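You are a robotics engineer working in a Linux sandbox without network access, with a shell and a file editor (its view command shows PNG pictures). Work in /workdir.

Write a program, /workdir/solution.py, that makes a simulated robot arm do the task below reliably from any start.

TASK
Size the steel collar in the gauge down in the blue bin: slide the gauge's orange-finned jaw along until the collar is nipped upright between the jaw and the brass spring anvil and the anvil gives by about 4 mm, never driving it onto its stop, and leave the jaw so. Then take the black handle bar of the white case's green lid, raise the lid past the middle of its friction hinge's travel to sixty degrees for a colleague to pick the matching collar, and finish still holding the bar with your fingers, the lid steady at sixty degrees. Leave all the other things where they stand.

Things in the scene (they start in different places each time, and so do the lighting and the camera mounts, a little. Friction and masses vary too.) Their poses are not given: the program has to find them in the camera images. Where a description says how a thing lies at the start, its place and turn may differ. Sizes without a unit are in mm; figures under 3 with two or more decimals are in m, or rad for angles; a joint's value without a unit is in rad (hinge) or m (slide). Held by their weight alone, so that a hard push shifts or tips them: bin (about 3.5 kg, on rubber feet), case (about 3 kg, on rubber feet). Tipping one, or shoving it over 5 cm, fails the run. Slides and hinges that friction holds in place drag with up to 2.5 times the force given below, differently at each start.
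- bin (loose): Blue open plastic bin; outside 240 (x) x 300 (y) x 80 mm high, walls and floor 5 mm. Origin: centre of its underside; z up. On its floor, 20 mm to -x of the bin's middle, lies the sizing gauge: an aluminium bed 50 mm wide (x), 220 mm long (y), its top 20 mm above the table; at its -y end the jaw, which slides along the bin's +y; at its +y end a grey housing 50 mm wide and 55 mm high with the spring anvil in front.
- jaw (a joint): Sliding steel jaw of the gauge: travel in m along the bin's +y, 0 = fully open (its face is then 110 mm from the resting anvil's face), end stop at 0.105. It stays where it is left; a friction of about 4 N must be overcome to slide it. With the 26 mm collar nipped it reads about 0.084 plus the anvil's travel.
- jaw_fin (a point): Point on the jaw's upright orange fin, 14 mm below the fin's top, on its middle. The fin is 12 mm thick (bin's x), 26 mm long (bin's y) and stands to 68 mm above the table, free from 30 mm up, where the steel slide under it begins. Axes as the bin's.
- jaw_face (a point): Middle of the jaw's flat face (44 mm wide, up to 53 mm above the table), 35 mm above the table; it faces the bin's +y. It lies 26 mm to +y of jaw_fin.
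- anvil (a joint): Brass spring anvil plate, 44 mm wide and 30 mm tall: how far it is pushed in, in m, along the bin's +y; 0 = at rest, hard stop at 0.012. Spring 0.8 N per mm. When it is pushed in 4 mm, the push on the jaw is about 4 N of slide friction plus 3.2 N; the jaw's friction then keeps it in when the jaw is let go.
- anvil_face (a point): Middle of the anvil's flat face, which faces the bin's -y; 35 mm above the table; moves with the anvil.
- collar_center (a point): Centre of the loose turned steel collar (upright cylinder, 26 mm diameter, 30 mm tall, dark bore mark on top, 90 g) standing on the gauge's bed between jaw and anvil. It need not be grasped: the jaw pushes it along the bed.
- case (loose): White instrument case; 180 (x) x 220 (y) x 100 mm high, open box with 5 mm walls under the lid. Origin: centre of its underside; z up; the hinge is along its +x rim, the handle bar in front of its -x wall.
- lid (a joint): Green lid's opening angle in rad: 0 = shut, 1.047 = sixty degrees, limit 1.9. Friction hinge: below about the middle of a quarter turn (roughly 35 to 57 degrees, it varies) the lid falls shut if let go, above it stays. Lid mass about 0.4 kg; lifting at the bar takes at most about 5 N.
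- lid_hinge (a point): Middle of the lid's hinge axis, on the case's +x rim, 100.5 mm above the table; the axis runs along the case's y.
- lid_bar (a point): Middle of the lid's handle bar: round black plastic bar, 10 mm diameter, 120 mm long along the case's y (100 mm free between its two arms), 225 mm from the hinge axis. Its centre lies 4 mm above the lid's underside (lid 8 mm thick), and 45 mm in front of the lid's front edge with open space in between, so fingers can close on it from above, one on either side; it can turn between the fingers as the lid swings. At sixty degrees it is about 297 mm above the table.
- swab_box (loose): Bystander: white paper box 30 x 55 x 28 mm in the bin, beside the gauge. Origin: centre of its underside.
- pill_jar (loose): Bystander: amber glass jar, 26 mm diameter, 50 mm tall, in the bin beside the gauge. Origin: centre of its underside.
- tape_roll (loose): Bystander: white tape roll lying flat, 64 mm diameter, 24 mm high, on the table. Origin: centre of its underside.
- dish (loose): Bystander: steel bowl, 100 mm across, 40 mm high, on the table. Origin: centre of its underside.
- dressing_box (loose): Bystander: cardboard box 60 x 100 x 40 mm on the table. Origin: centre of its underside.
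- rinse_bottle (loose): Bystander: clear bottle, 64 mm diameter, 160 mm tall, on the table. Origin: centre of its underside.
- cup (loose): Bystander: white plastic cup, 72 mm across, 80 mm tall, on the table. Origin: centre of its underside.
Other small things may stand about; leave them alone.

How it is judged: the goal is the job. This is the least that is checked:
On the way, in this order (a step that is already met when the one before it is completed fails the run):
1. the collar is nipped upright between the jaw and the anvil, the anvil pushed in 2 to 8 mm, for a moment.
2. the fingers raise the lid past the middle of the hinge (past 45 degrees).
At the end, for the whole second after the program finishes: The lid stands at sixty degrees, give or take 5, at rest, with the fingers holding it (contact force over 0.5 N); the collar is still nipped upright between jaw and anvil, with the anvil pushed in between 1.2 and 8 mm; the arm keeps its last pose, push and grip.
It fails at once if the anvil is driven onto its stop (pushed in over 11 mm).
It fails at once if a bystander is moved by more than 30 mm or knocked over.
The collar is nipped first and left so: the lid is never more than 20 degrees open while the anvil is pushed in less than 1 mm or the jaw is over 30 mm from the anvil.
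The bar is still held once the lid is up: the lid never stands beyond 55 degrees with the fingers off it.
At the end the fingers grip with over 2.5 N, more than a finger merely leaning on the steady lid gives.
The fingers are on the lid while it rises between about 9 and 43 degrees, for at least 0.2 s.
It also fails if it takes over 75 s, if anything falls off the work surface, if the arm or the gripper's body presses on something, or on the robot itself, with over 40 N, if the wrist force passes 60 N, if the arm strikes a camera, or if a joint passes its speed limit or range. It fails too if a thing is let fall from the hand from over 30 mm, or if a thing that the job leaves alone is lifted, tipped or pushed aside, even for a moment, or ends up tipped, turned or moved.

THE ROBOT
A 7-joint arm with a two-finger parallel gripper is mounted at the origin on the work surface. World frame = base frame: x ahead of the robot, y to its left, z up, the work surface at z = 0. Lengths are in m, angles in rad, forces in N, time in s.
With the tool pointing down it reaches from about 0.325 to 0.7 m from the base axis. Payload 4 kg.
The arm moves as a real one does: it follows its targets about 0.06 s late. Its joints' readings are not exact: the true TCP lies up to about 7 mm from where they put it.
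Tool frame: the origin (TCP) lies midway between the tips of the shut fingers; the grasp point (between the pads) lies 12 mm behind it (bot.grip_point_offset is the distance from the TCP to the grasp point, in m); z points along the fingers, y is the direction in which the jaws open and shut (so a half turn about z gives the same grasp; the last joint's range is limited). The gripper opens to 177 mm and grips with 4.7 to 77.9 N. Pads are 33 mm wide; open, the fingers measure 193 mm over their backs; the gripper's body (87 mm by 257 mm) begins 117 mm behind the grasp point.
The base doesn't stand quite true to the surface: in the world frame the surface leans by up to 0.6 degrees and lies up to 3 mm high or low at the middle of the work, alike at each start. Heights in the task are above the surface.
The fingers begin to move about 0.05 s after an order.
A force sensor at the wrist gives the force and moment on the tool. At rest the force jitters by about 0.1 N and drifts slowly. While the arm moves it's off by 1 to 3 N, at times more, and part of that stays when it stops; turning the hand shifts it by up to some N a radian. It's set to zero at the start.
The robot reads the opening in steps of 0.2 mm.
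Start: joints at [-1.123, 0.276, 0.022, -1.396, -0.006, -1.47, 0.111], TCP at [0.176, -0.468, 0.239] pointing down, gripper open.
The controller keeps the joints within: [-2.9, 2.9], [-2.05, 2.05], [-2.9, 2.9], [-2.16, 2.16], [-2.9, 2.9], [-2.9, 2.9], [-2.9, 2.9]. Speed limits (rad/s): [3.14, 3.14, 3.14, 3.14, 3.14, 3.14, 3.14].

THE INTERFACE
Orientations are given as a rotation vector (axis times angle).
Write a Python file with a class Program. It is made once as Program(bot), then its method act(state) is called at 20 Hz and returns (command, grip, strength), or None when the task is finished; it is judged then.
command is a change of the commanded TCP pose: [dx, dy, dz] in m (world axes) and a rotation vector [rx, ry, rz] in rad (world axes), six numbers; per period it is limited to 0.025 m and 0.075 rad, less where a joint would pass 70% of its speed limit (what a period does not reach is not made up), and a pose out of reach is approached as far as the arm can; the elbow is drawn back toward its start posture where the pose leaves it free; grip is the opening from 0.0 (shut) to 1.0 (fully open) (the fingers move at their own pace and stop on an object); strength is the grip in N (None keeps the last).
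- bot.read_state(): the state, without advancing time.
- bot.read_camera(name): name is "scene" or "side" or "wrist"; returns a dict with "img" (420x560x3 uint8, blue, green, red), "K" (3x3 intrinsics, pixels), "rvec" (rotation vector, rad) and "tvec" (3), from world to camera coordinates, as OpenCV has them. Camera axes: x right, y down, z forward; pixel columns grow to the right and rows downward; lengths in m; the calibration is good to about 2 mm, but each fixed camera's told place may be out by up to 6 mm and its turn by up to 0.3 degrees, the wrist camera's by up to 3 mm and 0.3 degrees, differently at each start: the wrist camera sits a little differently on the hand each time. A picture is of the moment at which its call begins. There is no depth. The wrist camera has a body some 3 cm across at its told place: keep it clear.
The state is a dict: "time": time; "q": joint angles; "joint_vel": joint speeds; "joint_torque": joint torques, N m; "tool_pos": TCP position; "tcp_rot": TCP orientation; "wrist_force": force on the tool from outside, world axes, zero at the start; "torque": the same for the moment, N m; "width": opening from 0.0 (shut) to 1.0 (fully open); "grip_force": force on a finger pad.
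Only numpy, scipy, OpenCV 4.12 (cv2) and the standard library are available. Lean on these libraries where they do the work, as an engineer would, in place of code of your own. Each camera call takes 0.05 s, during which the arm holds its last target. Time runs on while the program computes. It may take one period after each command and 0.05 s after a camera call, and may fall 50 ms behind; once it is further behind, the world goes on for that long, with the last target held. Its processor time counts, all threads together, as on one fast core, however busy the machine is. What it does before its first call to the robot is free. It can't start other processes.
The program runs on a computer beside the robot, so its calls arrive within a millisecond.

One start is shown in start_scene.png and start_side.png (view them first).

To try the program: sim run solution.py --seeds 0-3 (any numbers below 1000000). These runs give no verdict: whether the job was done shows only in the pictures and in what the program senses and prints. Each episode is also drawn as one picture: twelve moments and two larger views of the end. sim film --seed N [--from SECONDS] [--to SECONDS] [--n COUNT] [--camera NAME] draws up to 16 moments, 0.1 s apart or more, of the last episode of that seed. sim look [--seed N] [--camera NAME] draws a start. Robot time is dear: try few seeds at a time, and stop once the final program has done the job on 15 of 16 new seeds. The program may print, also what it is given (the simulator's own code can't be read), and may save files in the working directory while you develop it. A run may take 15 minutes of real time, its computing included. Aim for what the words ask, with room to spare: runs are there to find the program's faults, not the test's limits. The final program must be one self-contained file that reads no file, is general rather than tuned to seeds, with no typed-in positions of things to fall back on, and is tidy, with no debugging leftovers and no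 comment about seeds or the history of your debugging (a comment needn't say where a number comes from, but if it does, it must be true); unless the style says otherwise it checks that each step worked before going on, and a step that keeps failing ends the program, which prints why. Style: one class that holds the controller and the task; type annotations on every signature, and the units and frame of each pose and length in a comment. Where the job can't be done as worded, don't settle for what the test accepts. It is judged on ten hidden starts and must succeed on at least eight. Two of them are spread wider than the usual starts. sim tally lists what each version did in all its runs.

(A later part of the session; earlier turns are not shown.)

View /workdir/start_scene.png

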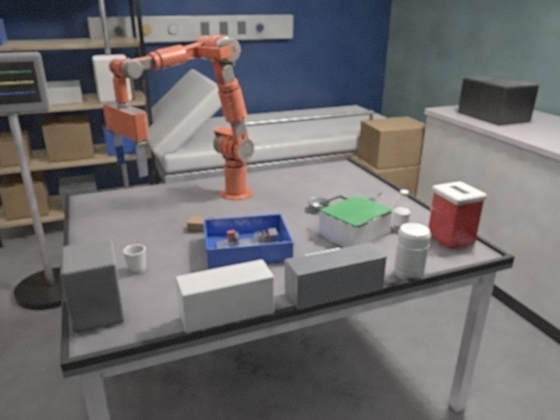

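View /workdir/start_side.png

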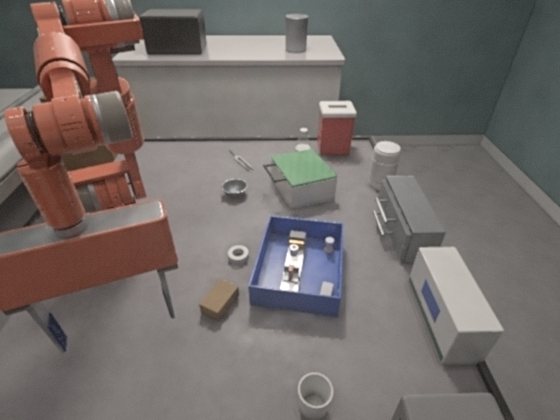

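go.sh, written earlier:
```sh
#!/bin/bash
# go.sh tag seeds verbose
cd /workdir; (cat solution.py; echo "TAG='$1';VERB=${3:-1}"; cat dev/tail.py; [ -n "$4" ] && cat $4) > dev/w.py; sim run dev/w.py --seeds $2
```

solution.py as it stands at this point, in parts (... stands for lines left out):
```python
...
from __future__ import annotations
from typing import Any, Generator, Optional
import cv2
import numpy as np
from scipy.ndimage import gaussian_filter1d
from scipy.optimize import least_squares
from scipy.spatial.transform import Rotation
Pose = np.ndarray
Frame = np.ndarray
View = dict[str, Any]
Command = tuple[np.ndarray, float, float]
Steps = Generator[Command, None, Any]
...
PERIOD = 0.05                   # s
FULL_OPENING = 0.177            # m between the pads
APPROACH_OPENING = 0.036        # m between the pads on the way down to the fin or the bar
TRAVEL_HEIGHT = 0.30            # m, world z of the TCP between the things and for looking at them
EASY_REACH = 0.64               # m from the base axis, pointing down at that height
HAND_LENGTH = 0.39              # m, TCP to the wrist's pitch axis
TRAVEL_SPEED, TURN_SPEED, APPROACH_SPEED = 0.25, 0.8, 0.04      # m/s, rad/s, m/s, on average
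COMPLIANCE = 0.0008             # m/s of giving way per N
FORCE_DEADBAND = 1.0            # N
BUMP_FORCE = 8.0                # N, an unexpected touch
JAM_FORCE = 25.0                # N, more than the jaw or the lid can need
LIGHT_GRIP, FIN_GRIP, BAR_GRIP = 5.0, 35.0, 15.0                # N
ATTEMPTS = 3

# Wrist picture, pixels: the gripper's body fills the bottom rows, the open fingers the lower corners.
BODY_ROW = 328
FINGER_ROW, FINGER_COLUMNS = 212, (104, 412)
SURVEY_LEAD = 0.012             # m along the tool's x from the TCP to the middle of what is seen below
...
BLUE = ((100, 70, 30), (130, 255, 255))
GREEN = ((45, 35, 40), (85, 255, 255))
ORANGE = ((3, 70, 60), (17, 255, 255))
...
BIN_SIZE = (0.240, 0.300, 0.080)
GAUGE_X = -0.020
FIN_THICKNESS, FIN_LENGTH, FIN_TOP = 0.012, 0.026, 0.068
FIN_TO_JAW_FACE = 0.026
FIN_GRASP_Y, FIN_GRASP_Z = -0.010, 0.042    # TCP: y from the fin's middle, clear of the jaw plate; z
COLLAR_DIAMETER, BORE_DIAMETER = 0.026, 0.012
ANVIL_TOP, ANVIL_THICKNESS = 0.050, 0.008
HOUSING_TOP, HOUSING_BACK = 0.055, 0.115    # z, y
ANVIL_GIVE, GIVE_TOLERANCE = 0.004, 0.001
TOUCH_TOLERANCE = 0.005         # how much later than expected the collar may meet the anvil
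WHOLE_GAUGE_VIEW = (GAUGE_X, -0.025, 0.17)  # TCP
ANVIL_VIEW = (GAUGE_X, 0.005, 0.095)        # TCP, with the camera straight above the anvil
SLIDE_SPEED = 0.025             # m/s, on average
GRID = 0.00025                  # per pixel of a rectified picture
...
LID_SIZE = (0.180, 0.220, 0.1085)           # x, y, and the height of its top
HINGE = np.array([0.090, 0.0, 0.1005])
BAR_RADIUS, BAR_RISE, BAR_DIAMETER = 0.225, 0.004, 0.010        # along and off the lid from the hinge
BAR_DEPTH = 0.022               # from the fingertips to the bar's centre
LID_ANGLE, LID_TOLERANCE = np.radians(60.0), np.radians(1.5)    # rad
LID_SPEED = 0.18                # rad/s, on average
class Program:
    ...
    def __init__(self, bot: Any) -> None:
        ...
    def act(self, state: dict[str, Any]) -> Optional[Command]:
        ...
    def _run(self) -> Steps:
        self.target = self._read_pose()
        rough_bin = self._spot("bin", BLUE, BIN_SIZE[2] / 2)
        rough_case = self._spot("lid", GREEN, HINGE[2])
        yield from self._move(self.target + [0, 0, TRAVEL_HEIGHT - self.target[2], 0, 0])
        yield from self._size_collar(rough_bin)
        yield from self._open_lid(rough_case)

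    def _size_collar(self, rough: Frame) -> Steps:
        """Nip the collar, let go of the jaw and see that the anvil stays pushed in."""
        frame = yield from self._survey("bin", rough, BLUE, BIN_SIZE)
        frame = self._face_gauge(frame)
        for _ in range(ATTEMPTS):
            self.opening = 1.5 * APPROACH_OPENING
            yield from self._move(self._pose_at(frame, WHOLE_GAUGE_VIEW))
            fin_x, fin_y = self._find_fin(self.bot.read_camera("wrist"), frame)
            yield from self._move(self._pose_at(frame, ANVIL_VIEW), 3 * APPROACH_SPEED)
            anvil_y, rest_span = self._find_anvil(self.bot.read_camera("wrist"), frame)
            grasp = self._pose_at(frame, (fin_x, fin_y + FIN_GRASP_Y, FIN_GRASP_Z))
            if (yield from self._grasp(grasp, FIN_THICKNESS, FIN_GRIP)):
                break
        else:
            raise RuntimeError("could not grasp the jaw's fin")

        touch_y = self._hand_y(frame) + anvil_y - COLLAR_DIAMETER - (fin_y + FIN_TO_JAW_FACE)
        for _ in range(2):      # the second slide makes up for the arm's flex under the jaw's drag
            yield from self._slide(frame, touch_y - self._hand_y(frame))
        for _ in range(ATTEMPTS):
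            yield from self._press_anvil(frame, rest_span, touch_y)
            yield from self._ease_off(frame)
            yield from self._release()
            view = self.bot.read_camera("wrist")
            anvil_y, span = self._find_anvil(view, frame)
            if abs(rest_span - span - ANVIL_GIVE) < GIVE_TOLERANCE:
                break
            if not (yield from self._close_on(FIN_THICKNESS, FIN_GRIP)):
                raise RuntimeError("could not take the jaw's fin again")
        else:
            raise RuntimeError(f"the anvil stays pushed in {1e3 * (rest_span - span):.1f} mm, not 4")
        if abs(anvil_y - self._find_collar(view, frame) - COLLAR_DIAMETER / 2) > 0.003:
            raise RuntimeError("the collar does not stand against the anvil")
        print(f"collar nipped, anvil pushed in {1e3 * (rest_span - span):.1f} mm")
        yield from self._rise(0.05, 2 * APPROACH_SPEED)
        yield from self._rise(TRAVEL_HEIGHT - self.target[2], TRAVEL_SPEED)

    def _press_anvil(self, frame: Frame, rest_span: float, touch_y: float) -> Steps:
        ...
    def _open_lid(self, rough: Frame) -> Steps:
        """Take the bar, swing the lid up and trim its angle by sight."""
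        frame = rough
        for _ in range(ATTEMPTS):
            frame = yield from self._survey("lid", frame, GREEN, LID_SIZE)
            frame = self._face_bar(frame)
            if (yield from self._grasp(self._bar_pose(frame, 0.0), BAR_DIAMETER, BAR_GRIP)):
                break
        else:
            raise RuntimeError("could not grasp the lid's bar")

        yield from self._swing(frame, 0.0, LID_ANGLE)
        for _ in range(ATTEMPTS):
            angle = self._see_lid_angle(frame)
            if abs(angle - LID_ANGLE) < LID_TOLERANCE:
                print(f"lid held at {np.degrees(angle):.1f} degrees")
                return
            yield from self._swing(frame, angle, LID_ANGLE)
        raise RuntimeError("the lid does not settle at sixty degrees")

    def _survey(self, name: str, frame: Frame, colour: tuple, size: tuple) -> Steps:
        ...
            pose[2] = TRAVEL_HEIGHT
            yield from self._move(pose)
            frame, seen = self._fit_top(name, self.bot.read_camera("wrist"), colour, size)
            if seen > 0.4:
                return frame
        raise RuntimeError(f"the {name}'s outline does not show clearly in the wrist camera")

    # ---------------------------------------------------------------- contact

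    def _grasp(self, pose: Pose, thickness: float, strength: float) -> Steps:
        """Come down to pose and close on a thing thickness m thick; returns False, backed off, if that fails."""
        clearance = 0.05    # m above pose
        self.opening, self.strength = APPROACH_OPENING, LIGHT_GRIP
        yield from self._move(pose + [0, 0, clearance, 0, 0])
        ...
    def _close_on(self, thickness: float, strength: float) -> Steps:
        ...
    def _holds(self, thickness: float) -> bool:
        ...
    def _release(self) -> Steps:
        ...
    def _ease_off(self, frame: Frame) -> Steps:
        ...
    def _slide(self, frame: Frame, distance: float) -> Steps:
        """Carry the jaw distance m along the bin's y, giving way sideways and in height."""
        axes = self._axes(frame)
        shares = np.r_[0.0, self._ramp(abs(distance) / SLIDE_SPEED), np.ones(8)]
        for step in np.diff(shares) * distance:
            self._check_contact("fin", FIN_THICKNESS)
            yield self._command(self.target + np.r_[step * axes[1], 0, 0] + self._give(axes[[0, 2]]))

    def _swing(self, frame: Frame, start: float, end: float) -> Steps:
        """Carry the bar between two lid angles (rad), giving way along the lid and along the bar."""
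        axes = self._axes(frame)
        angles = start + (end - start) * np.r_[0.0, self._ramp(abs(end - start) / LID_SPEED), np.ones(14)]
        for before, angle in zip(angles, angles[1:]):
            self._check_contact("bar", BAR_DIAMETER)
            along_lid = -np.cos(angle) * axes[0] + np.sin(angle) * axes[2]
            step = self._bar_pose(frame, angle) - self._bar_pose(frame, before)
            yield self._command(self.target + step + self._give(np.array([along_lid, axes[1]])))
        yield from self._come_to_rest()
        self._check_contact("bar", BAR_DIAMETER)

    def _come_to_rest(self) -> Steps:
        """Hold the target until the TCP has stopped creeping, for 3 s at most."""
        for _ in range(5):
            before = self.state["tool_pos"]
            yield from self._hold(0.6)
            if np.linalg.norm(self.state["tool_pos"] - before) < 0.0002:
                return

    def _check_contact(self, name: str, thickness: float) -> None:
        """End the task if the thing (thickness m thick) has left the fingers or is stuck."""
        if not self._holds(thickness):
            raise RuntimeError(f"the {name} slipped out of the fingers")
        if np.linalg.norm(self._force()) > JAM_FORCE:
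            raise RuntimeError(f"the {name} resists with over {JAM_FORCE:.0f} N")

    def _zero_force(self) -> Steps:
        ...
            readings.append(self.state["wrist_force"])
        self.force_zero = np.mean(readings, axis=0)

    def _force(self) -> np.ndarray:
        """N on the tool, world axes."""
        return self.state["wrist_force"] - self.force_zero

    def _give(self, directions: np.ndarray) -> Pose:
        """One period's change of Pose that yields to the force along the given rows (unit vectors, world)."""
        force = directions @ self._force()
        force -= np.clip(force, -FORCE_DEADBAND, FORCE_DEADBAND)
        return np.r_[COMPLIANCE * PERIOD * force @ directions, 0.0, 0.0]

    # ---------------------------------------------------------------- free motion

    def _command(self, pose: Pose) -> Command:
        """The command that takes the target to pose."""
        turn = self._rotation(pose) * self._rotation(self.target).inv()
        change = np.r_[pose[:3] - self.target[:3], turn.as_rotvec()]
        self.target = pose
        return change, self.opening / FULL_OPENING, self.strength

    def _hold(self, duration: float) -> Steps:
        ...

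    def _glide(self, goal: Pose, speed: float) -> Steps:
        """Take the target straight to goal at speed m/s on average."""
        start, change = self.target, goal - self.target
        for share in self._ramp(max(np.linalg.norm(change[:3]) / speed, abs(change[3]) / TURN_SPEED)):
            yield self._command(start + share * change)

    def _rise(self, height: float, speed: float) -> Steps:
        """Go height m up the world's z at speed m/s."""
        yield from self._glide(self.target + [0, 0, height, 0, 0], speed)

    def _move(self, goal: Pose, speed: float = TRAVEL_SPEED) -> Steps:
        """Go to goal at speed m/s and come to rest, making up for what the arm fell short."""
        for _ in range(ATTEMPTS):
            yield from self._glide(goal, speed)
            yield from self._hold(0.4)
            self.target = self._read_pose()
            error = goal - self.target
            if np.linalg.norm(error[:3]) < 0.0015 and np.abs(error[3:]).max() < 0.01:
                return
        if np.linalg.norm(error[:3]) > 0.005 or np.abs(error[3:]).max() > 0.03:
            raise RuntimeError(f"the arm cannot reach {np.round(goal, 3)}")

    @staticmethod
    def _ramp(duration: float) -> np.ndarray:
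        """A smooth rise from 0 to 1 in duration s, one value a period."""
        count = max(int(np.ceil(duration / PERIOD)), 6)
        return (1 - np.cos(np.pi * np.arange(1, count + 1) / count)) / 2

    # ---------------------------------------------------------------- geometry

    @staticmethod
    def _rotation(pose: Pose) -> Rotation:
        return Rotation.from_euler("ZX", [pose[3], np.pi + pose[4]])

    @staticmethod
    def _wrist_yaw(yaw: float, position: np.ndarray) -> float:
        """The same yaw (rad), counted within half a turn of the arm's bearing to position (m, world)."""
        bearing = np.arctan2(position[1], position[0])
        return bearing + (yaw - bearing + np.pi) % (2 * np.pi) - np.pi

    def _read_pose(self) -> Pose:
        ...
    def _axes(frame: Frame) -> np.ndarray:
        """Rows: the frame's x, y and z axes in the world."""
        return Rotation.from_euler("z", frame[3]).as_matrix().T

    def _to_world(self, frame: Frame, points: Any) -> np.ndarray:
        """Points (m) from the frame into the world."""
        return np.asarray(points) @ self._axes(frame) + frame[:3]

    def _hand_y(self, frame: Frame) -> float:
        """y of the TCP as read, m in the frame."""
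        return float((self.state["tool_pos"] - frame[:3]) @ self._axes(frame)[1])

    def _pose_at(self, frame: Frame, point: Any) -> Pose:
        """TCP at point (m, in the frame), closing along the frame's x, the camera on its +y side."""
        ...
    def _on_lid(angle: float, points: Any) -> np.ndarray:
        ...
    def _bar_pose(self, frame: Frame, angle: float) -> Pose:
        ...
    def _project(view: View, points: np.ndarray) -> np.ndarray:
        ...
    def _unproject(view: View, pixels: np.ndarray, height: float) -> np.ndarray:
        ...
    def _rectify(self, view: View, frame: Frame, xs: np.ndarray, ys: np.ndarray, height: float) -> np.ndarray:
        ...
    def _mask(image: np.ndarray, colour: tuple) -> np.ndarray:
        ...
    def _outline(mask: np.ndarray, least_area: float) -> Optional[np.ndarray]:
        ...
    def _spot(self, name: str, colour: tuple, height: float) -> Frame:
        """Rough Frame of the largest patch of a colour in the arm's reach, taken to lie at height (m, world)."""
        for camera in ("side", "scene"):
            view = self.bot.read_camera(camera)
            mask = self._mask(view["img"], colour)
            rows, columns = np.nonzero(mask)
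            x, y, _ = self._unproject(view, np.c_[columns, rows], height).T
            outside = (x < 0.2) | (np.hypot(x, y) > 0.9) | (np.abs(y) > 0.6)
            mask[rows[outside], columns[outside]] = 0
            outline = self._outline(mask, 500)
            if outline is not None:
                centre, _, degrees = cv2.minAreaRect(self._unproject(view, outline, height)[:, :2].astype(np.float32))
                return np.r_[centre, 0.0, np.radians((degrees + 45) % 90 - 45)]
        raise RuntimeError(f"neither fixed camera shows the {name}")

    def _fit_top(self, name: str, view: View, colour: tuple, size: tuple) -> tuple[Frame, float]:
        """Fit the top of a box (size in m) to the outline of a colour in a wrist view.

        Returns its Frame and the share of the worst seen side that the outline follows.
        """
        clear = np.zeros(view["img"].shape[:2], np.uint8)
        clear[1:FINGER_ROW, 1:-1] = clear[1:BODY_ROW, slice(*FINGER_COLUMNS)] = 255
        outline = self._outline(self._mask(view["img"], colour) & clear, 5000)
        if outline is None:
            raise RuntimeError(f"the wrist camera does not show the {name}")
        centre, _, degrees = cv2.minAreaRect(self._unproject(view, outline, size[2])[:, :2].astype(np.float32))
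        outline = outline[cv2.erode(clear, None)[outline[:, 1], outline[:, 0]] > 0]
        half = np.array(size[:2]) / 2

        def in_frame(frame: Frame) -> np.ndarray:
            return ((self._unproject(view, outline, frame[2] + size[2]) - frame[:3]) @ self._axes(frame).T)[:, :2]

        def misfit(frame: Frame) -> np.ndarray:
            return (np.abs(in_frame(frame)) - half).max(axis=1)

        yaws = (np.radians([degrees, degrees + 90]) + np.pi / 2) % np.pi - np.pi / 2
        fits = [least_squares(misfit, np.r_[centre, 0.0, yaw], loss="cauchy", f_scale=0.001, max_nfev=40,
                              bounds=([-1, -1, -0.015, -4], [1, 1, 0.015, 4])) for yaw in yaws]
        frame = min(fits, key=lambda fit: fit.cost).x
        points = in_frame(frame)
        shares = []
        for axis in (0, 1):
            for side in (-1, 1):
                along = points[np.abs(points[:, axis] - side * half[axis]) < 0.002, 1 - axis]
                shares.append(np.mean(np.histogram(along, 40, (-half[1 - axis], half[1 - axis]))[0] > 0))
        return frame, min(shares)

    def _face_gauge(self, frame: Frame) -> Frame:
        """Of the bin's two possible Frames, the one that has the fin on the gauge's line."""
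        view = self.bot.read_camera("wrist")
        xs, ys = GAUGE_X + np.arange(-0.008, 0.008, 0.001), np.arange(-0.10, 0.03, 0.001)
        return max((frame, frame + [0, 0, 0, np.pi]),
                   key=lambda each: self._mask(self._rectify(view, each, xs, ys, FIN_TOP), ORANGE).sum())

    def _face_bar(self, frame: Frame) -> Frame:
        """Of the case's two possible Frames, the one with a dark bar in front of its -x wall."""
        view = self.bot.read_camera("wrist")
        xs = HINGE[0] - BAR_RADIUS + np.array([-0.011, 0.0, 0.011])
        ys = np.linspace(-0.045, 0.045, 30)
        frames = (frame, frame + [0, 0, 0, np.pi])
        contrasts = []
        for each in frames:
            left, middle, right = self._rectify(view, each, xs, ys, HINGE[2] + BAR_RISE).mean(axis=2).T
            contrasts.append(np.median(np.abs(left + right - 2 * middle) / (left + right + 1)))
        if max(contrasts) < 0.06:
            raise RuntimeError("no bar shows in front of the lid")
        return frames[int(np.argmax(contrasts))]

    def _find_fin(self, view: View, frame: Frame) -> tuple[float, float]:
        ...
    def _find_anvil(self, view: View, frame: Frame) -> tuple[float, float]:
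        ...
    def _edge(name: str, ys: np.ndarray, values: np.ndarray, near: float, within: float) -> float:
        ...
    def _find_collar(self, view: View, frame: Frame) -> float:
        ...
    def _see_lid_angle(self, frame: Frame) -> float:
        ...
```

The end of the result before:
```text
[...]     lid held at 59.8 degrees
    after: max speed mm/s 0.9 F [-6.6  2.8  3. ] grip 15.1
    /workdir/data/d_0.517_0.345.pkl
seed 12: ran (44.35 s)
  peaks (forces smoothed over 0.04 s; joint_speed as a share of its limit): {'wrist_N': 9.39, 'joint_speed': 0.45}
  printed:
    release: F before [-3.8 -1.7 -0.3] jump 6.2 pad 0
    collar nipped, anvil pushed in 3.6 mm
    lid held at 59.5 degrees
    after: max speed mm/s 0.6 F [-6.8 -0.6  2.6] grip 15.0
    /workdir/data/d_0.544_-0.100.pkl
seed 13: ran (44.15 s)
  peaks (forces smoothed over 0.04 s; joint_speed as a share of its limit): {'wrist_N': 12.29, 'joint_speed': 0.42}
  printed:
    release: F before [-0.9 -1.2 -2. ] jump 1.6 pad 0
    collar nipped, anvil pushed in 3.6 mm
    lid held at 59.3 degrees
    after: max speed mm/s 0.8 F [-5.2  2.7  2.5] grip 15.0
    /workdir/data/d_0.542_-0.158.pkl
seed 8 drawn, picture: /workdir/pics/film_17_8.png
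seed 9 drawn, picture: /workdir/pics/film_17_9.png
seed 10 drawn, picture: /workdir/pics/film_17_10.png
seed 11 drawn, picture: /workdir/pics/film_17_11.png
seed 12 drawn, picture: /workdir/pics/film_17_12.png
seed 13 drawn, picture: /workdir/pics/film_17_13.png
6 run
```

```bash
cd /workdir; cat > dev/chk.py <<'E'
import sys;sys.path.insert(0,'/workdir')
import pickle,glob,numpy as np,solution as S,cv2
np.set_printoptions(precision=1,suppress=True,linewidth=200)
p=S.Program(None);ims=[];plots=[]
for f in sorted(glob.glob(sys.argv[1])):
    sh,log,calls=pickle.load(open(f,'rb'))
    fits=[c for c in calls if c[0]=='_fit_top'];b=[c for c in fits if c[2][0]=='bin'];l=[c for c in fits if c[2][0]=='lid']
    if not l: print(f,'no lid');continue
    fr=l[-1][3][0];t0=sh[l[-1][1]]['st']['time']
    L=[x for x in log if x['time']>t0 and x['grip_force']>1];F=np.array([x['F'] for x in L])@p._axes(fr).T
    v=sh[l[-1][1]];xs=-.135+np.array([-.011,0,.011]);ys=np.linspace(-.045,.045,30);con=[]
    for e in(fr,fr+[0,0,0,np.pi]):
        a,m,c=p._rectify(v,e,xs,ys,.1045).mean(axis=2).T;con.append(round(float(np.median(abs(a+c-2*m)/(a+c+1))),2))
    d=(L[-1]['tool_pos']-L[20]['tool_pos'])@p._axes(fr)[0]
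    Q=np.array([x['q'] for x in log])
    print(f[5:],'seen',[round(float(c[3][1]),2) for c in fits],'yaw',np.degrees([b[-1][3][0][3],fr[3]]),'bar',con,'r',np.round(np.hypot(*L[-1]['tool_pos'][:2]),3),'Fmax',np.abs(F).max(0),'odo',round(np.degrees(np.arccos(1-d/.225))-1,1),'q4',Q[:,3].min().round(2),Q[:,3].max().round(2),'q7',abs(Q[:,6]).max().round(2))
    im=np.full((200,560,3),255,np.uint8);cv2.line(im,(0,100),(560,100),(0,0,0))
    for k in range(3): cv2.polylines(im,[np.c_[np.arange(len(F))*2,100-F[:,k]*10].astype(np.int32)],0,[(0,0,255),(0,160,0),(255,0,0)][k])
    a=[c for c in sh if c['name']=='side'];df=np.clip(128+2*(a[-1]['img'].astype(int)-a[0]['img']),0,255).astype(np.uint8)
    ims.append(np.vstack([cv2.resize(df[110:390,187:],(560,420)),im]))
while len(ims)%3: ims.append(ims[0]*0)
cv2.imwrite('data/m.png',np.vstack([np.hstack(ims[i:i+3]) for i in range(0,len(ims),3)]))
E
python3 dev/chk.py 'data/d_*'
```

View /workdir/data/m.png

```text
d_0.517_0.345.pkl seen [1.0, 1.0] yaw [ -4.4 -35.4] bar [0.62, 0.05] r 0.607 Fmax [ 8.7  2.6 10.1] odo 60.3 q4 -1.71 -0.75 q7 1.36
d_0.542_-0.158.pkl seen [0.97, 0.9] yaw [ -1.6 -12.7] bar [0.5, 0.01] r 0.599 Fmax [6.3 3.9 6.7] odo 59.7 q4 -1.64 -0.86 q7 1.83
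d_0.544_-0.100.pkl seen [0.95, 1.0] yaw [ 17.6 -24.1] bar [0.39, 0.01] r 0.615 Fmax [6.4 3.5 5.1] odo 59.5 q4 -1.62 -0.81 q7 2.07
d_0.567_0.230.pkl seen [1.0, 1.0] yaw [ 11.5 -14.1] bar [0.37, 0.04] r 0.575 Fmax [6.1 3.4 8.7] odo 59.3 q4 -1.78 -0.87 q7 1.7
d_0.588_0.298.pkl seen [1.0, 1.0] yaw [-22.6  15.7] bar [0.48, 0.03] r 0.607 Fmax [5.4 4.6 4.3] odo 59.9 q4 -1.63 -0.64 q7 2.3
d_0.659_-0.224.pkl seen [0.6, 0.95] yaw [-9.1 -0.3] bar [0.32, 0.04] r 0.607 Fmax [6.7 3.3 6.6] odo 59.7 q4 -1.67 -0.38 q7 1.71
```

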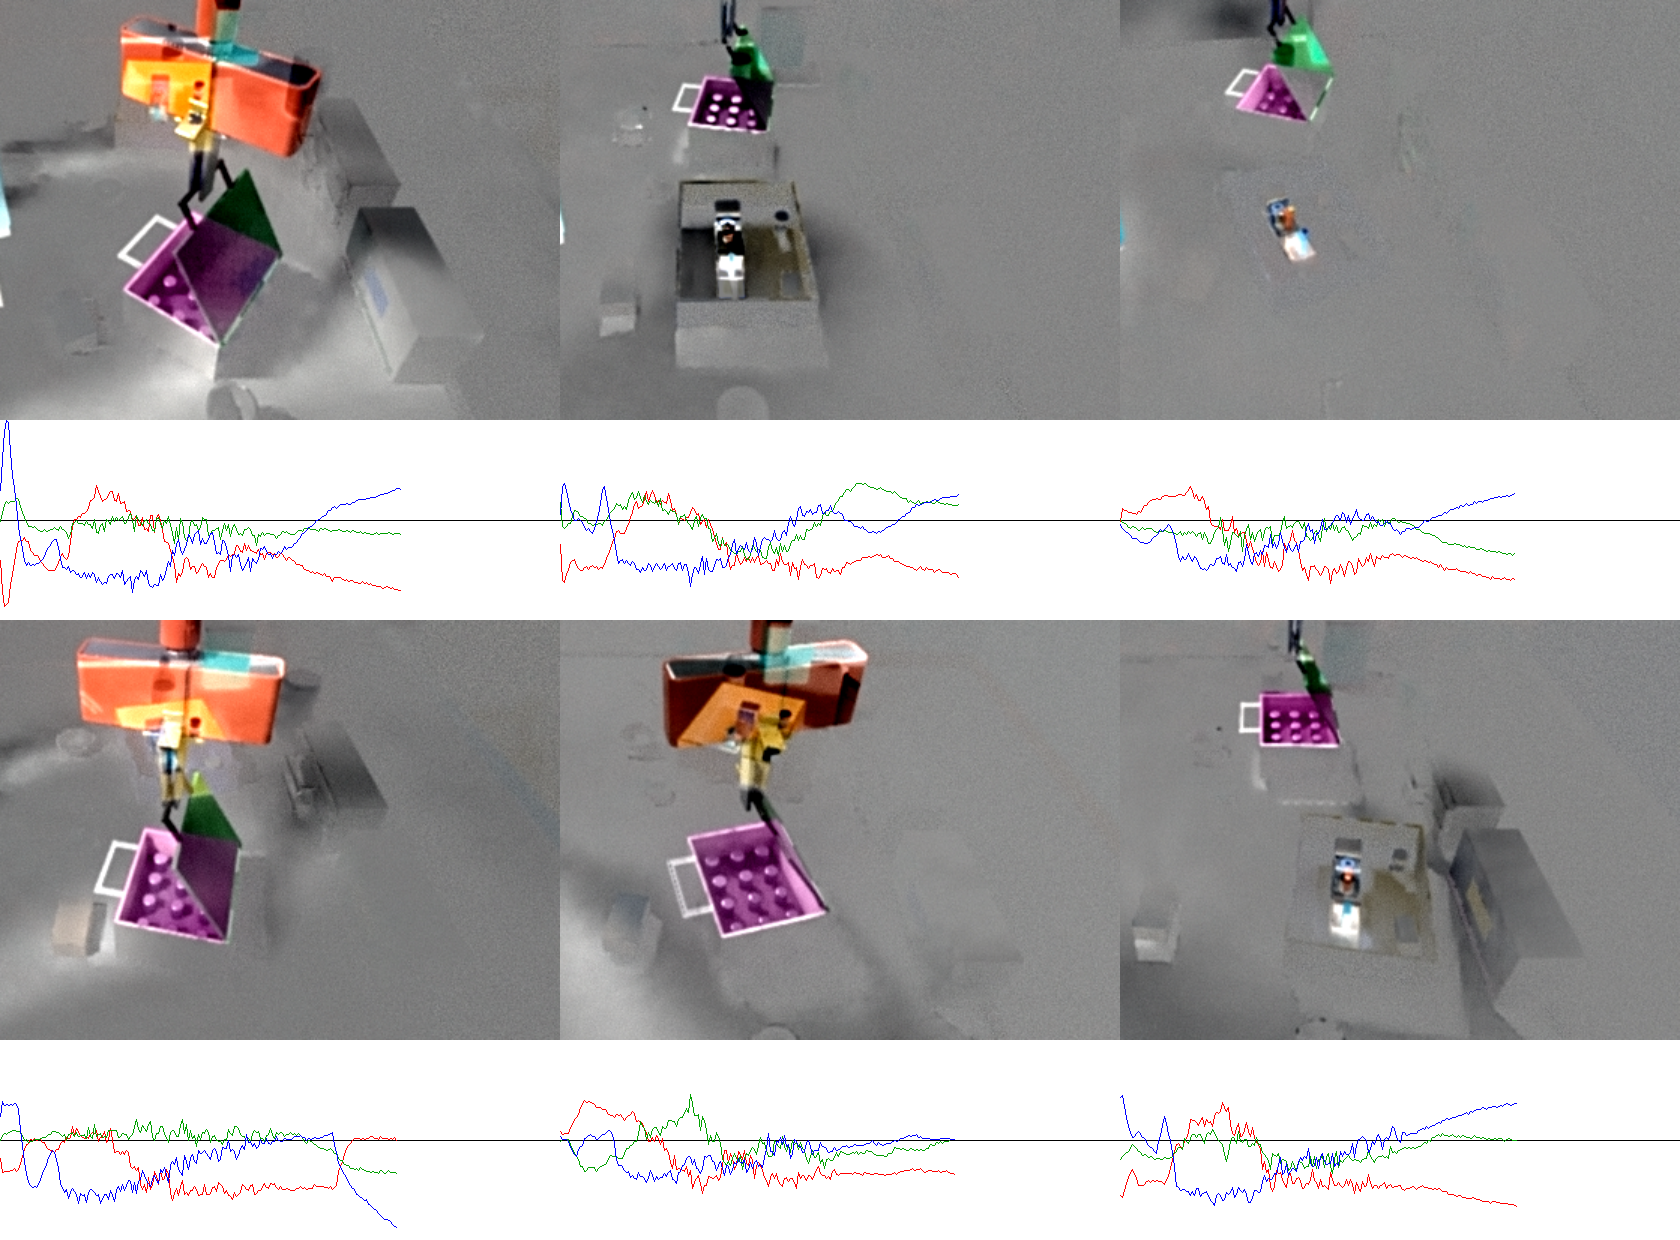

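```bash
cd /workdir; python3 - <<'E'
exec(open('dev/ed.py').read())
between("        yield from self._swing(frame, 0.0, LID_ANGLE)","    # ---------------------------------------------------------------- contact",'''        goal = self.state["tool_pos"] + (self._bar_pose(frame, LID_ANGLE) - self._bar_pose(frame, 0.0))[:3]
        upward = np.array([np.sin(LID_ANGLE), 0.0, np.cos(LID_ANGLE)]) @ self._axes(frame)
        angle = 0.0
        for _ in range(ATTEMPTS):
            yield from self._swing(frame, angle, LID_ANGLE)
            angle = LID_ANGLE + (self.state["tool_pos"] - goal) @ upward / BAR_RADIUS
            if abs(angle - LID_ANGLE) < LID_TOLERANCE:
                break
        else:
            raise RuntimeError("the lid does not settle at sixty degrees")
        seen = self._see_lid_angle(frame)
        if abs(seen - LID_ANGLE) > 2 * LID_TOLERANCE:
            raise RuntimeError(f"the hand is at sixty degrees, but the lid shows at {np.degrees(seen):.1f}")
        print(f"lid held at {np.degrees(angle):.1f} degrees by the arm, {np.degrees(seen):.1f} by the camera")

    def _survey(self, name: str, frame: Frame, colour: tuple, size: tuple) -> Steps:
        """Look down squarely on a box (size in m); returns its Frame, give or take a half turn."""
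        self.opening = FULL_OPENING
        for _ in range(ATTEMPTS + 1):
            aim = frame
            yield from self._move(self._overhead(self._pose_at(aim, (0.0, -SURVEY_LEAD, 0.0))))
            frame, sides = self._fit_top(name, self.bot.read_camera("wrist"), colour, size)
            if sides >= 3 and np.hypot(*(frame - aim)[:2]) < 0.03 and abs(np.sin(frame[3] - aim[3])) < 0.25:
                return frame
        raise RuntimeError(f"the {name}'s outline does not show clearly in the wrist camera")

''')
rep('"""Take the bar, swing the lid up and trim its angle by sight."""','"""Take the bar, swing the lid up, and see that it stands where the hand has carried it."""')
rep('''        yield from self._move(self.target + [0, 0, TRAVEL_HEIGHT - self.target[2], 0, 0])
''','''        yield from self._move(self._overhead(self.target))
''')
rep('''        yield from self._rise(0.05, 2 * APPROACH_SPEED)
        yield from self._rise(TRAVEL_HEIGHT - self.target[2], TRAVEL_SPEED)
''','''        yield from self._glide(self.target + [0, 0, BIN_SIZE[2], 0, 0], 2 * APPROACH_SPEED)
        yield from self._glide(self._overhead(self.target), TRAVEL_SPEED)
''')
between("    def _rise(","    def _move(","")
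rep('''    def _hand_y(''','''    @staticmethod
    def _overhead(pose: Pose) -> Pose:
        """The pose raised to travel height, and drawn in if it is too far out for that height."""
        return np.r_[pose[:2] * min(1.0, EASY_REACH / np.hypot(*pose[:2])), TRAVEL_HEIGHT, pose[3:]]

    def _hand_y(''')
rep("tuple[Frame, float]:\n        \"\"\"Fit","tuple[Frame, int]:\n        \"\"\"Fit")
rep("Returns its Frame and the share of the worst seen side that the outline follows.","Returns its Frame and how many of its four sides the outline follows for a good part.")
between("        shares = []","    def _face_gauge",'''        sides = 0
        for axis in (0, 1):
            for side in (-1, 1):
                along = points[np.abs(points[:, axis] - side * half[axis]) < 0.002, 1 - axis]
                counts, _ = np.histogram(along, 40, (-half[1 - axis], half[1 - axis]))
                sides += int(np.mean(counts > 0) > 0.35)
        return frame, sides

''')
rep("np.array([-0.011, 0.0, 0.011])","np.array([-0.012, -0.003, 0.0, 0.003, 0.012])")
between("            left, middle, right =","            raise RuntimeError(\"no bar",'''            grey = self._rectify(view, each, xs, ys, HINGE[2] + BAR_RISE).mean(axis=2)
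            beside, bar = grey[:, [0, -1]].min(axis=1), grey[:, 1:-1].min(axis=1)
            contrasts.append(np.median((beside - bar) / (beside + 1)))
        if max(contrasts) < 0.08:
''')
between("    def _swing","    def _check_contact",'''    def _swing(self, frame: Frame, start: float, end: float) -> Steps:
        """Carry the bar between two lid angles (rad) and come to rest, giving way along the lid and the bar."""
        angles = start + (end - start) * np.r_[0.0, self._ramp(abs(end - start) / LID_SPEED)]
        for before, angle in zip(angles, angles[1:]):
            yield self._carry_bar(frame, before, angle)
        for _ in range(4):
            earlier = self.state["tool_pos"]
            for _ in range(20):
                yield self._carry_bar(frame, end, end)
            if np.linalg.norm(self.state["tool_pos"] - earlier) < 0.0003:
                return

    def _carry_bar(self, frame: Frame, before: float, angle: float) -> Command:
        """One period's command that takes the bar from one lid angle (rad) to the next."""
        self._check_contact("bar", BAR_DIAMETER)
        rigid = np.array([[-np.cos(angle), 0.0, np.sin(angle)], [0.0, 1.0, 0.0]]) @ self._axes(frame)
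        step = self._bar_pose(frame, angle) - self._bar_pose(frame, before)
        return self._command(self.target + step + self._give(rigid))

''')
between("    def _give","    # ---------------------------------------------------------------- free",'''    def _give(self, directions: np.ndarray) -> Pose:
        """One period's change of Pose that yields along the given rows (unit vectors, world).

        The target also relaxes toward the hand, as a lasting lead lets the joints' servos build up force.
        """
        force = directions @ self._force()
        force -= np.clip(force, -FORCE_DEADBAND, FORCE_DEADBAND)
        lead = directions @ (self.target[:3] - self.state["tool_pos"])
        return np.r_[PERIOD * (COMPLIANCE * force - RELAXATION * lead) @ directions, 0.0, 0.0]

''')
rep("COMPLIANCE = 0.0008             # m/s of giving way per N\n","COMPLIANCE = 0.0012             # m/s of giving way per N\nRELAXATION = 1.5                # 1/s\n")
save()
E
for s in $(seq 100 159); do f=$(sim look --seed $s --camera side | awk '{print $2}'); mv $f data/look_$s.png; done
cat > dev/lk.py <<'E'
import sys;sys.path.insert(0,'/workdir')
import pickle,glob,numpy as np,solution as S,cv2
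np.set_printoptions(precision=2,suppress=True,linewidth=200)
v=pickle.load(open('data/d_0.517_0.345.pkl','rb'))[0][0]
class B:
    def read_camera(s,n): return v
p=S.Program(B());out=[];A=[]
for f in sorted(glob.glob('data/look_*.png')):
    im=v['img']=cv2.imread(f);b=p._spot('b',S.BLUE,.04);l=p._spot('l',S.GREEN,.1);A.append(np.r_[b,l]);o=im.copy()
    for fr,sz in((b,S.BIN_SIZE),(l,S.LID_SIZE)):
        P=p._to_world(fr,np.array([[1,1,2],[1,-1,2],[-1,-1,2],[-1,1,2]])*sz/2);cv2.polylines(o,[p._project(v,P).astype(np.int32)],1,(0,0,255))
    out.append(cv2.resize(o[120:380,170:450],(190,176),interpolation=cv2.INTER_AREA))
A=np.array(A);print(A.min(0),A.max(0),np.hypot(A[:,0],A[:,1]).max(),np.hypot(A[:,4],A[:,5]).max(),np.hypot(A[:,4],A[:,5]).min())
cv2.imwrite('data/m.png',np.vstack([np.hstack(out[i:i+10]) for i in range(0,60,10)]))
E
python3 dev/lk.py
```

View /workdir/data/m.png

```text
[ 0.47 -0.32  0.   -0.6   0.48 -0.32  0.   -0.68] [0.69 0.38 0.   0.53 0.64 0.32 0.   0.64] 0.7154956132823816 0.6755687124508903 0.5400599506558154
```

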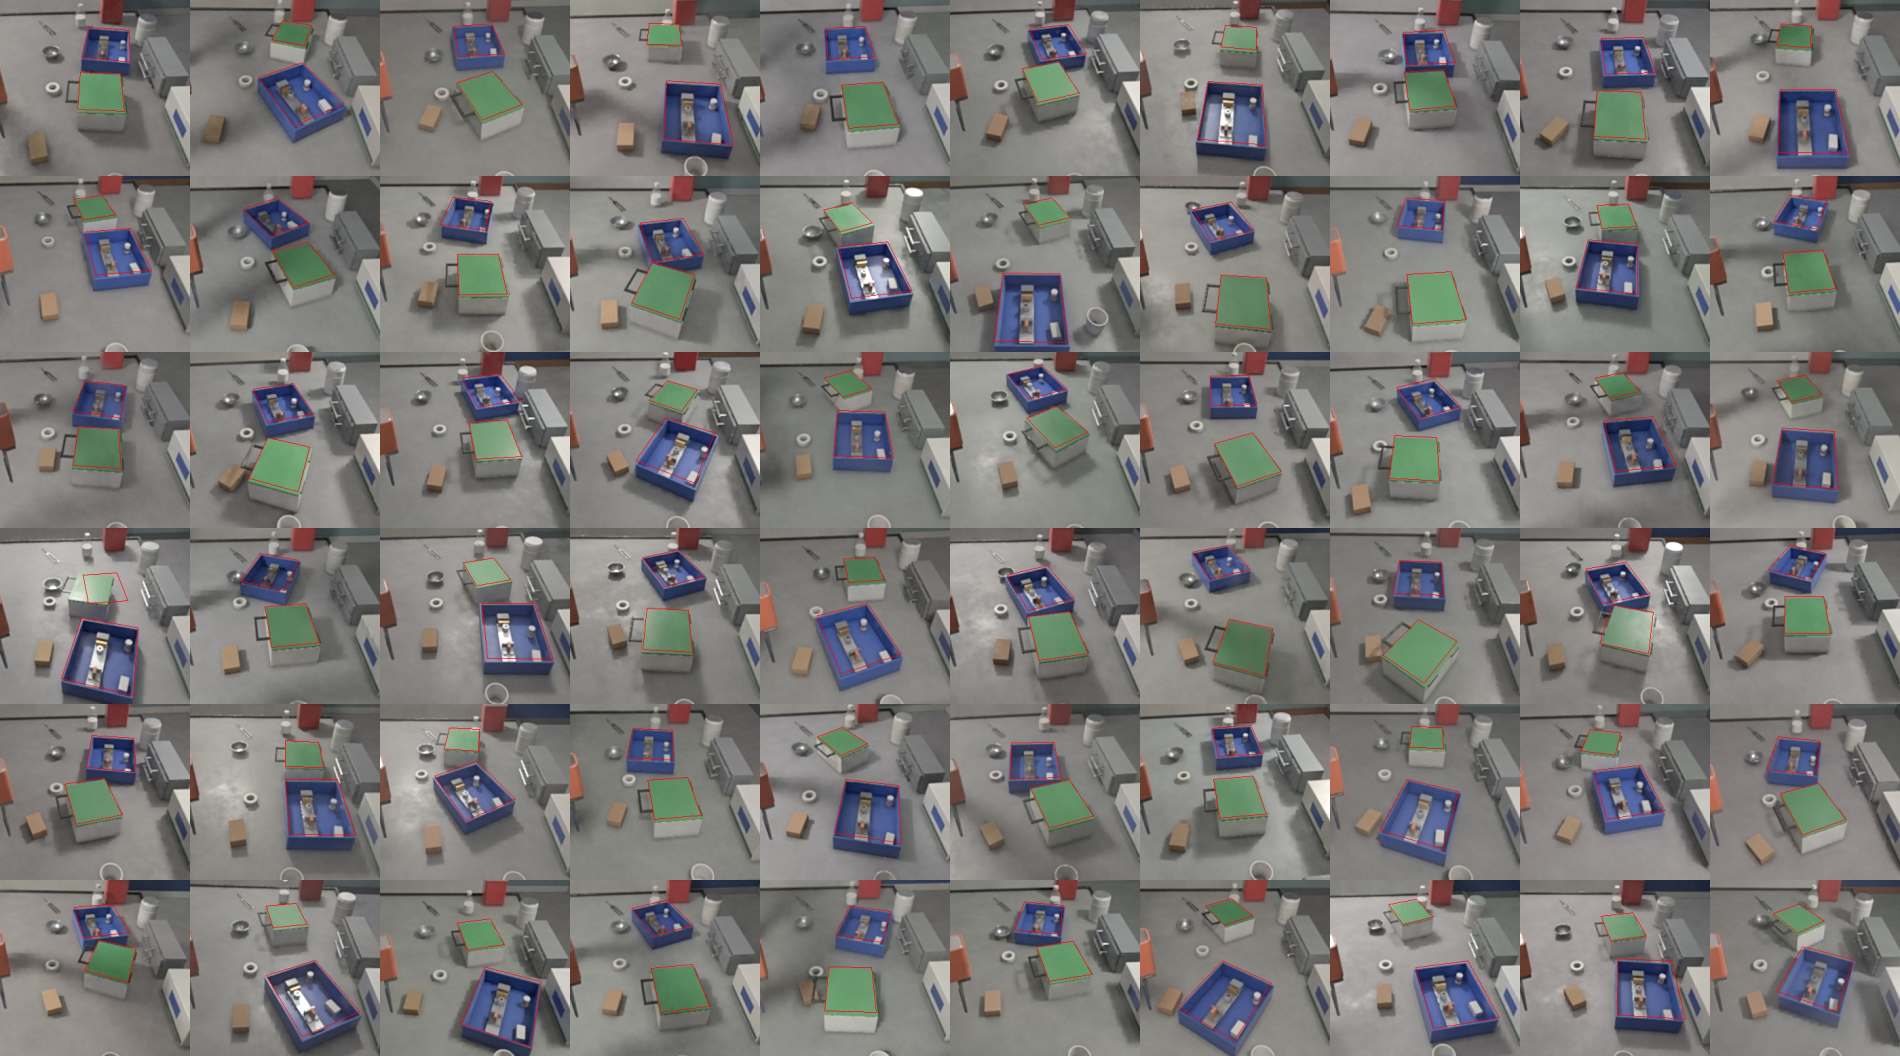

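```bash
cd /workdir; python3 - <<'E'
exec(open('dev/ed.py').read())
rep('''        for camera in ("side", "scene"):
''','''        patches = []
        for camera in ("side", "scene"):
''')
between("            outline = self._outline(mask, 500)","    def _fit_top",'''            outline = self._outline(mask, 150)
            if outline is not None:
                patches.append(self._unproject(view, outline, height)[:, :2].astype(np.float32))
        if not patches:
            raise RuntimeError(f"neither fixed camera shows the {name}")
        # The side camera is the nearer one, and is believed unless glare has taken much of its patch.
        most = max(map(cv2.contourArea, patches))
        centre, _, degrees = cv2.minAreaRect(next(each for each in patches if cv2.contourArea(each) > 0.6 * most))
        return np.r_[centre, 0.0, np.radians((degrees + 45) % 90 - 45)]

''')
save()
E
cat dev/after.py > dev/stress.py; cat >> dev/stress.py <<'E'
    def _spot(s,*a):
        return super()._spot(*a)+[-.04,.05,0,-1.3]
    def _bar_pose(s,*a):
        global EASY_REACH
        EASY_REACH=.50
        return super()._bar_pose(*a)
E
for s in 130 114 138 137; do dev/go.sh e $s 0 dev/after.py; done; dev/go.sh e 151 1 dev/stress.py; python3 dev/chk.py 'data/e_*'
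```

View /workdir/data/m.png

```text
seed 130: ran (46.8 s)
  peaks (forces smoothed over 0.04 s; joint_speed as a share of its limit): {'wrist_N': 10.52, 'joint_speed': 0.4}
  printed:
    release: F before [-1.6 -1.6  1. ] jump 6.3 pad 0
    collar nipped, anvil pushed in 3.7 mm
    lid held at 60.2 degrees by the arm, 59.8 by the camera
    after: max speed mm/s 0.7 F [0.4 0.6 0.5] grip 15.1
    /workdir/data/e_0.565_-0.289.pkl
seed 130 drawn, picture: /workdir/pics/film_18_130.png
1 run
seed 114: ran (43.4 s)
  peaks (forces smoothed over 0.04 s; joint_speed as a share of its limit): {'wrist_N': 9.76, 'joint_speed': 0.42}
  printed:
    release: F before [-0.9 -2.4  0.7] jump 2.3 pad 0
    collar nipped, anvil pushed in 3.7 mm
    lid held at 60.2 degrees by the arm, 60.3 by the camera
    after: max speed mm/s 1.5 F [ 0.8 -0.5 -5.2] grip 15.4
    /workdir/data/e_0.609_-0.131.pkl
seed 114 drawn, picture: /workdir/pics/film_19_114.png
1 run
seed 138: ran (45.2 s)
  peaks (forces smoothed over 0.04 s; joint_speed as a share of its limit): {'wrist_N': 9.87, 'joint_speed': 0.48}
  printed:
    release: F before [-2.2 -0.9  0.4] jump 2.7 pad 0
    collar nipped, anvil pushed in 3.6 mm
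    lid held at 60.1 degrees by the arm, 60.0 by the camera
    after: max speed mm/s 1.1 F [-6.3  0.7  1.6] grip 15.1
    /workdir/data/e_0.550_0.131.pkl
seed 138 drawn, picture: /workdir/pics/film_20_138.png
1 run
seed 137: ran (44.55 s)
  peaks (forces smoothed over 0.04 s; joint_speed as a share of its limit): {'wrist_N': 10.89, 'joint_speed': 0.46}
  printed:
    release: F before [ 1.2 -1.6 -0.9] jump 2.6 pad 0
    collar nipped, anvil pushed in 3.6 mm
    lid held at 60.3 degrees by the arm, 60.0 by the camera
    after: max speed mm/s 0.7 F [-5.7  3.   2.7] grip 15.0
    /workdir/data/e_0.532_0.140.pkl
seed 137 drawn, picture: /workdir/pics/film_21_137.png
1 run
seed 151: ran (48.1 s)
  peaks (forces smoothed over 0.04 s; joint_speed as a share of its limit): {'wrist_N': 9.45, 'joint_speed': 0.59}
  printed:
    0.0 _spot [ 0.5864 -0.2075  0.     -0.851 ] [0. 0. 0.]
    0.0 _spot [ 0.5116  0.277   0.     -1.0922] [0. 0. 0.]
    4.5 _fit_top [ 6.306e-01 -2.566e-01 -1.500e-03  4.409e-01  4.000e+00] [-0.2  0.4  0.3]
    8.0 _fit_top [ 6.315e-01 -2.609e-01 -8.000e-04  4.392e-01  3.000e+00] [ 0.3 -0.3  0.2]
    9.1 _find_fin [-0.0201 -0.057 ] [ 0.2 -0.1  0.2]
    10.2 _find_anvil [0.0665 0.0496] [ 0.  -0.3  0.3]
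    20.4 _find_anvil [0.0667 0.0492] [ 1.6 -4.1 -1.4]
    21.1 _find_anvil [0.0688 0.0472] [ 2.4 -5.  -2. ]
    21.9 _find_anvil [0.0696 0.0463] [ 3.  -5.7 -2.2]
    22.6 _find_anvil [0.07   0.0459] [ 3.1 -6.  -2.2]
    23.4 _find_anvil [0.0703 0.0458] [ 3.8 -6.1 -2.4]
    release: F before [-0.5 -0.   1.9] jump 2.0 pad 0
    26.4 _find_anvil [0.0703 0.0458] [-0.5 -0.4 -0.2]
    26.4 _find_collar [0.057] [-0.5 -0.4 -0.2]
    collar nipped, anvil pushed in 3.8 mm
    30.8 _fit_top [5.558e-01 2.322e-01 1.900e-03 2.274e-01 4.000e+00] [-0.4 -0.4  0.2]
    32.9 _fit_top [5.565e-01 2.282e-01 2.400e-03 2.261e-01 4.000e+00] [-0.2 -0.2  0.2]
    45.1 _see_lid_angle [1.0254] [-3.5  0.5 -1. ]
    lid held at 59.6 degrees by the arm, 58.8 by the camera
    after: max speed mm/s 2.2 F [ 1.2  1.7 -7.4] grip 15.0
    /workdir/data/e_0.586_-0.208.pkl
seed 151 drawn, picture: /workdir/pics/film_22_151.png
1 run
e_0.532_0.140.pkl seen [4.0, 4.0] yaw [ -3.7 -38.3] bar [0.4, 0.01] r 0.593 Fmax [6.3 3.2 6.5] odo 60.5 q4 -1.75 -0.81 q7 1.41
e_0.550_0.131.pkl seen [4.0, 4.0] yaw [ 19.2 -16. ] bar [0.54, 0.01] r 0.609 Fmax [9.1 3.7 6.6] odo 60.0 q4 -1.72 -0.79 q7 1.68
e_0.565_-0.289.pkl seen [4.0, 4.0, 4.0] yaw [-15.8 -14.2] bar [0.53, 0.01] r 0.536 Fmax [7.6 3.6 7.6] odo 60.2 q4 -1.88 -0.76 q7 1.77
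e_0.586_-0.208.pkl seen [4.0, 3.0, 4.0, 4.0] yaw [25.2 13. ] bar [0.4, 0.01] r 0.584 Fmax [7.6 3.2 7.4] odo 60.0 q4 -1.78 -0.67 q7 2.35
e_0.609_-0.131.pkl seen [4.0, 4.0] yaw [ 8.9 23.7] bar [0.3, 0.01] r 0.541 Fmax [4.1 1.6 6.2] odo 60.2 q4 -1.9 -0.81 q7 1.96
```

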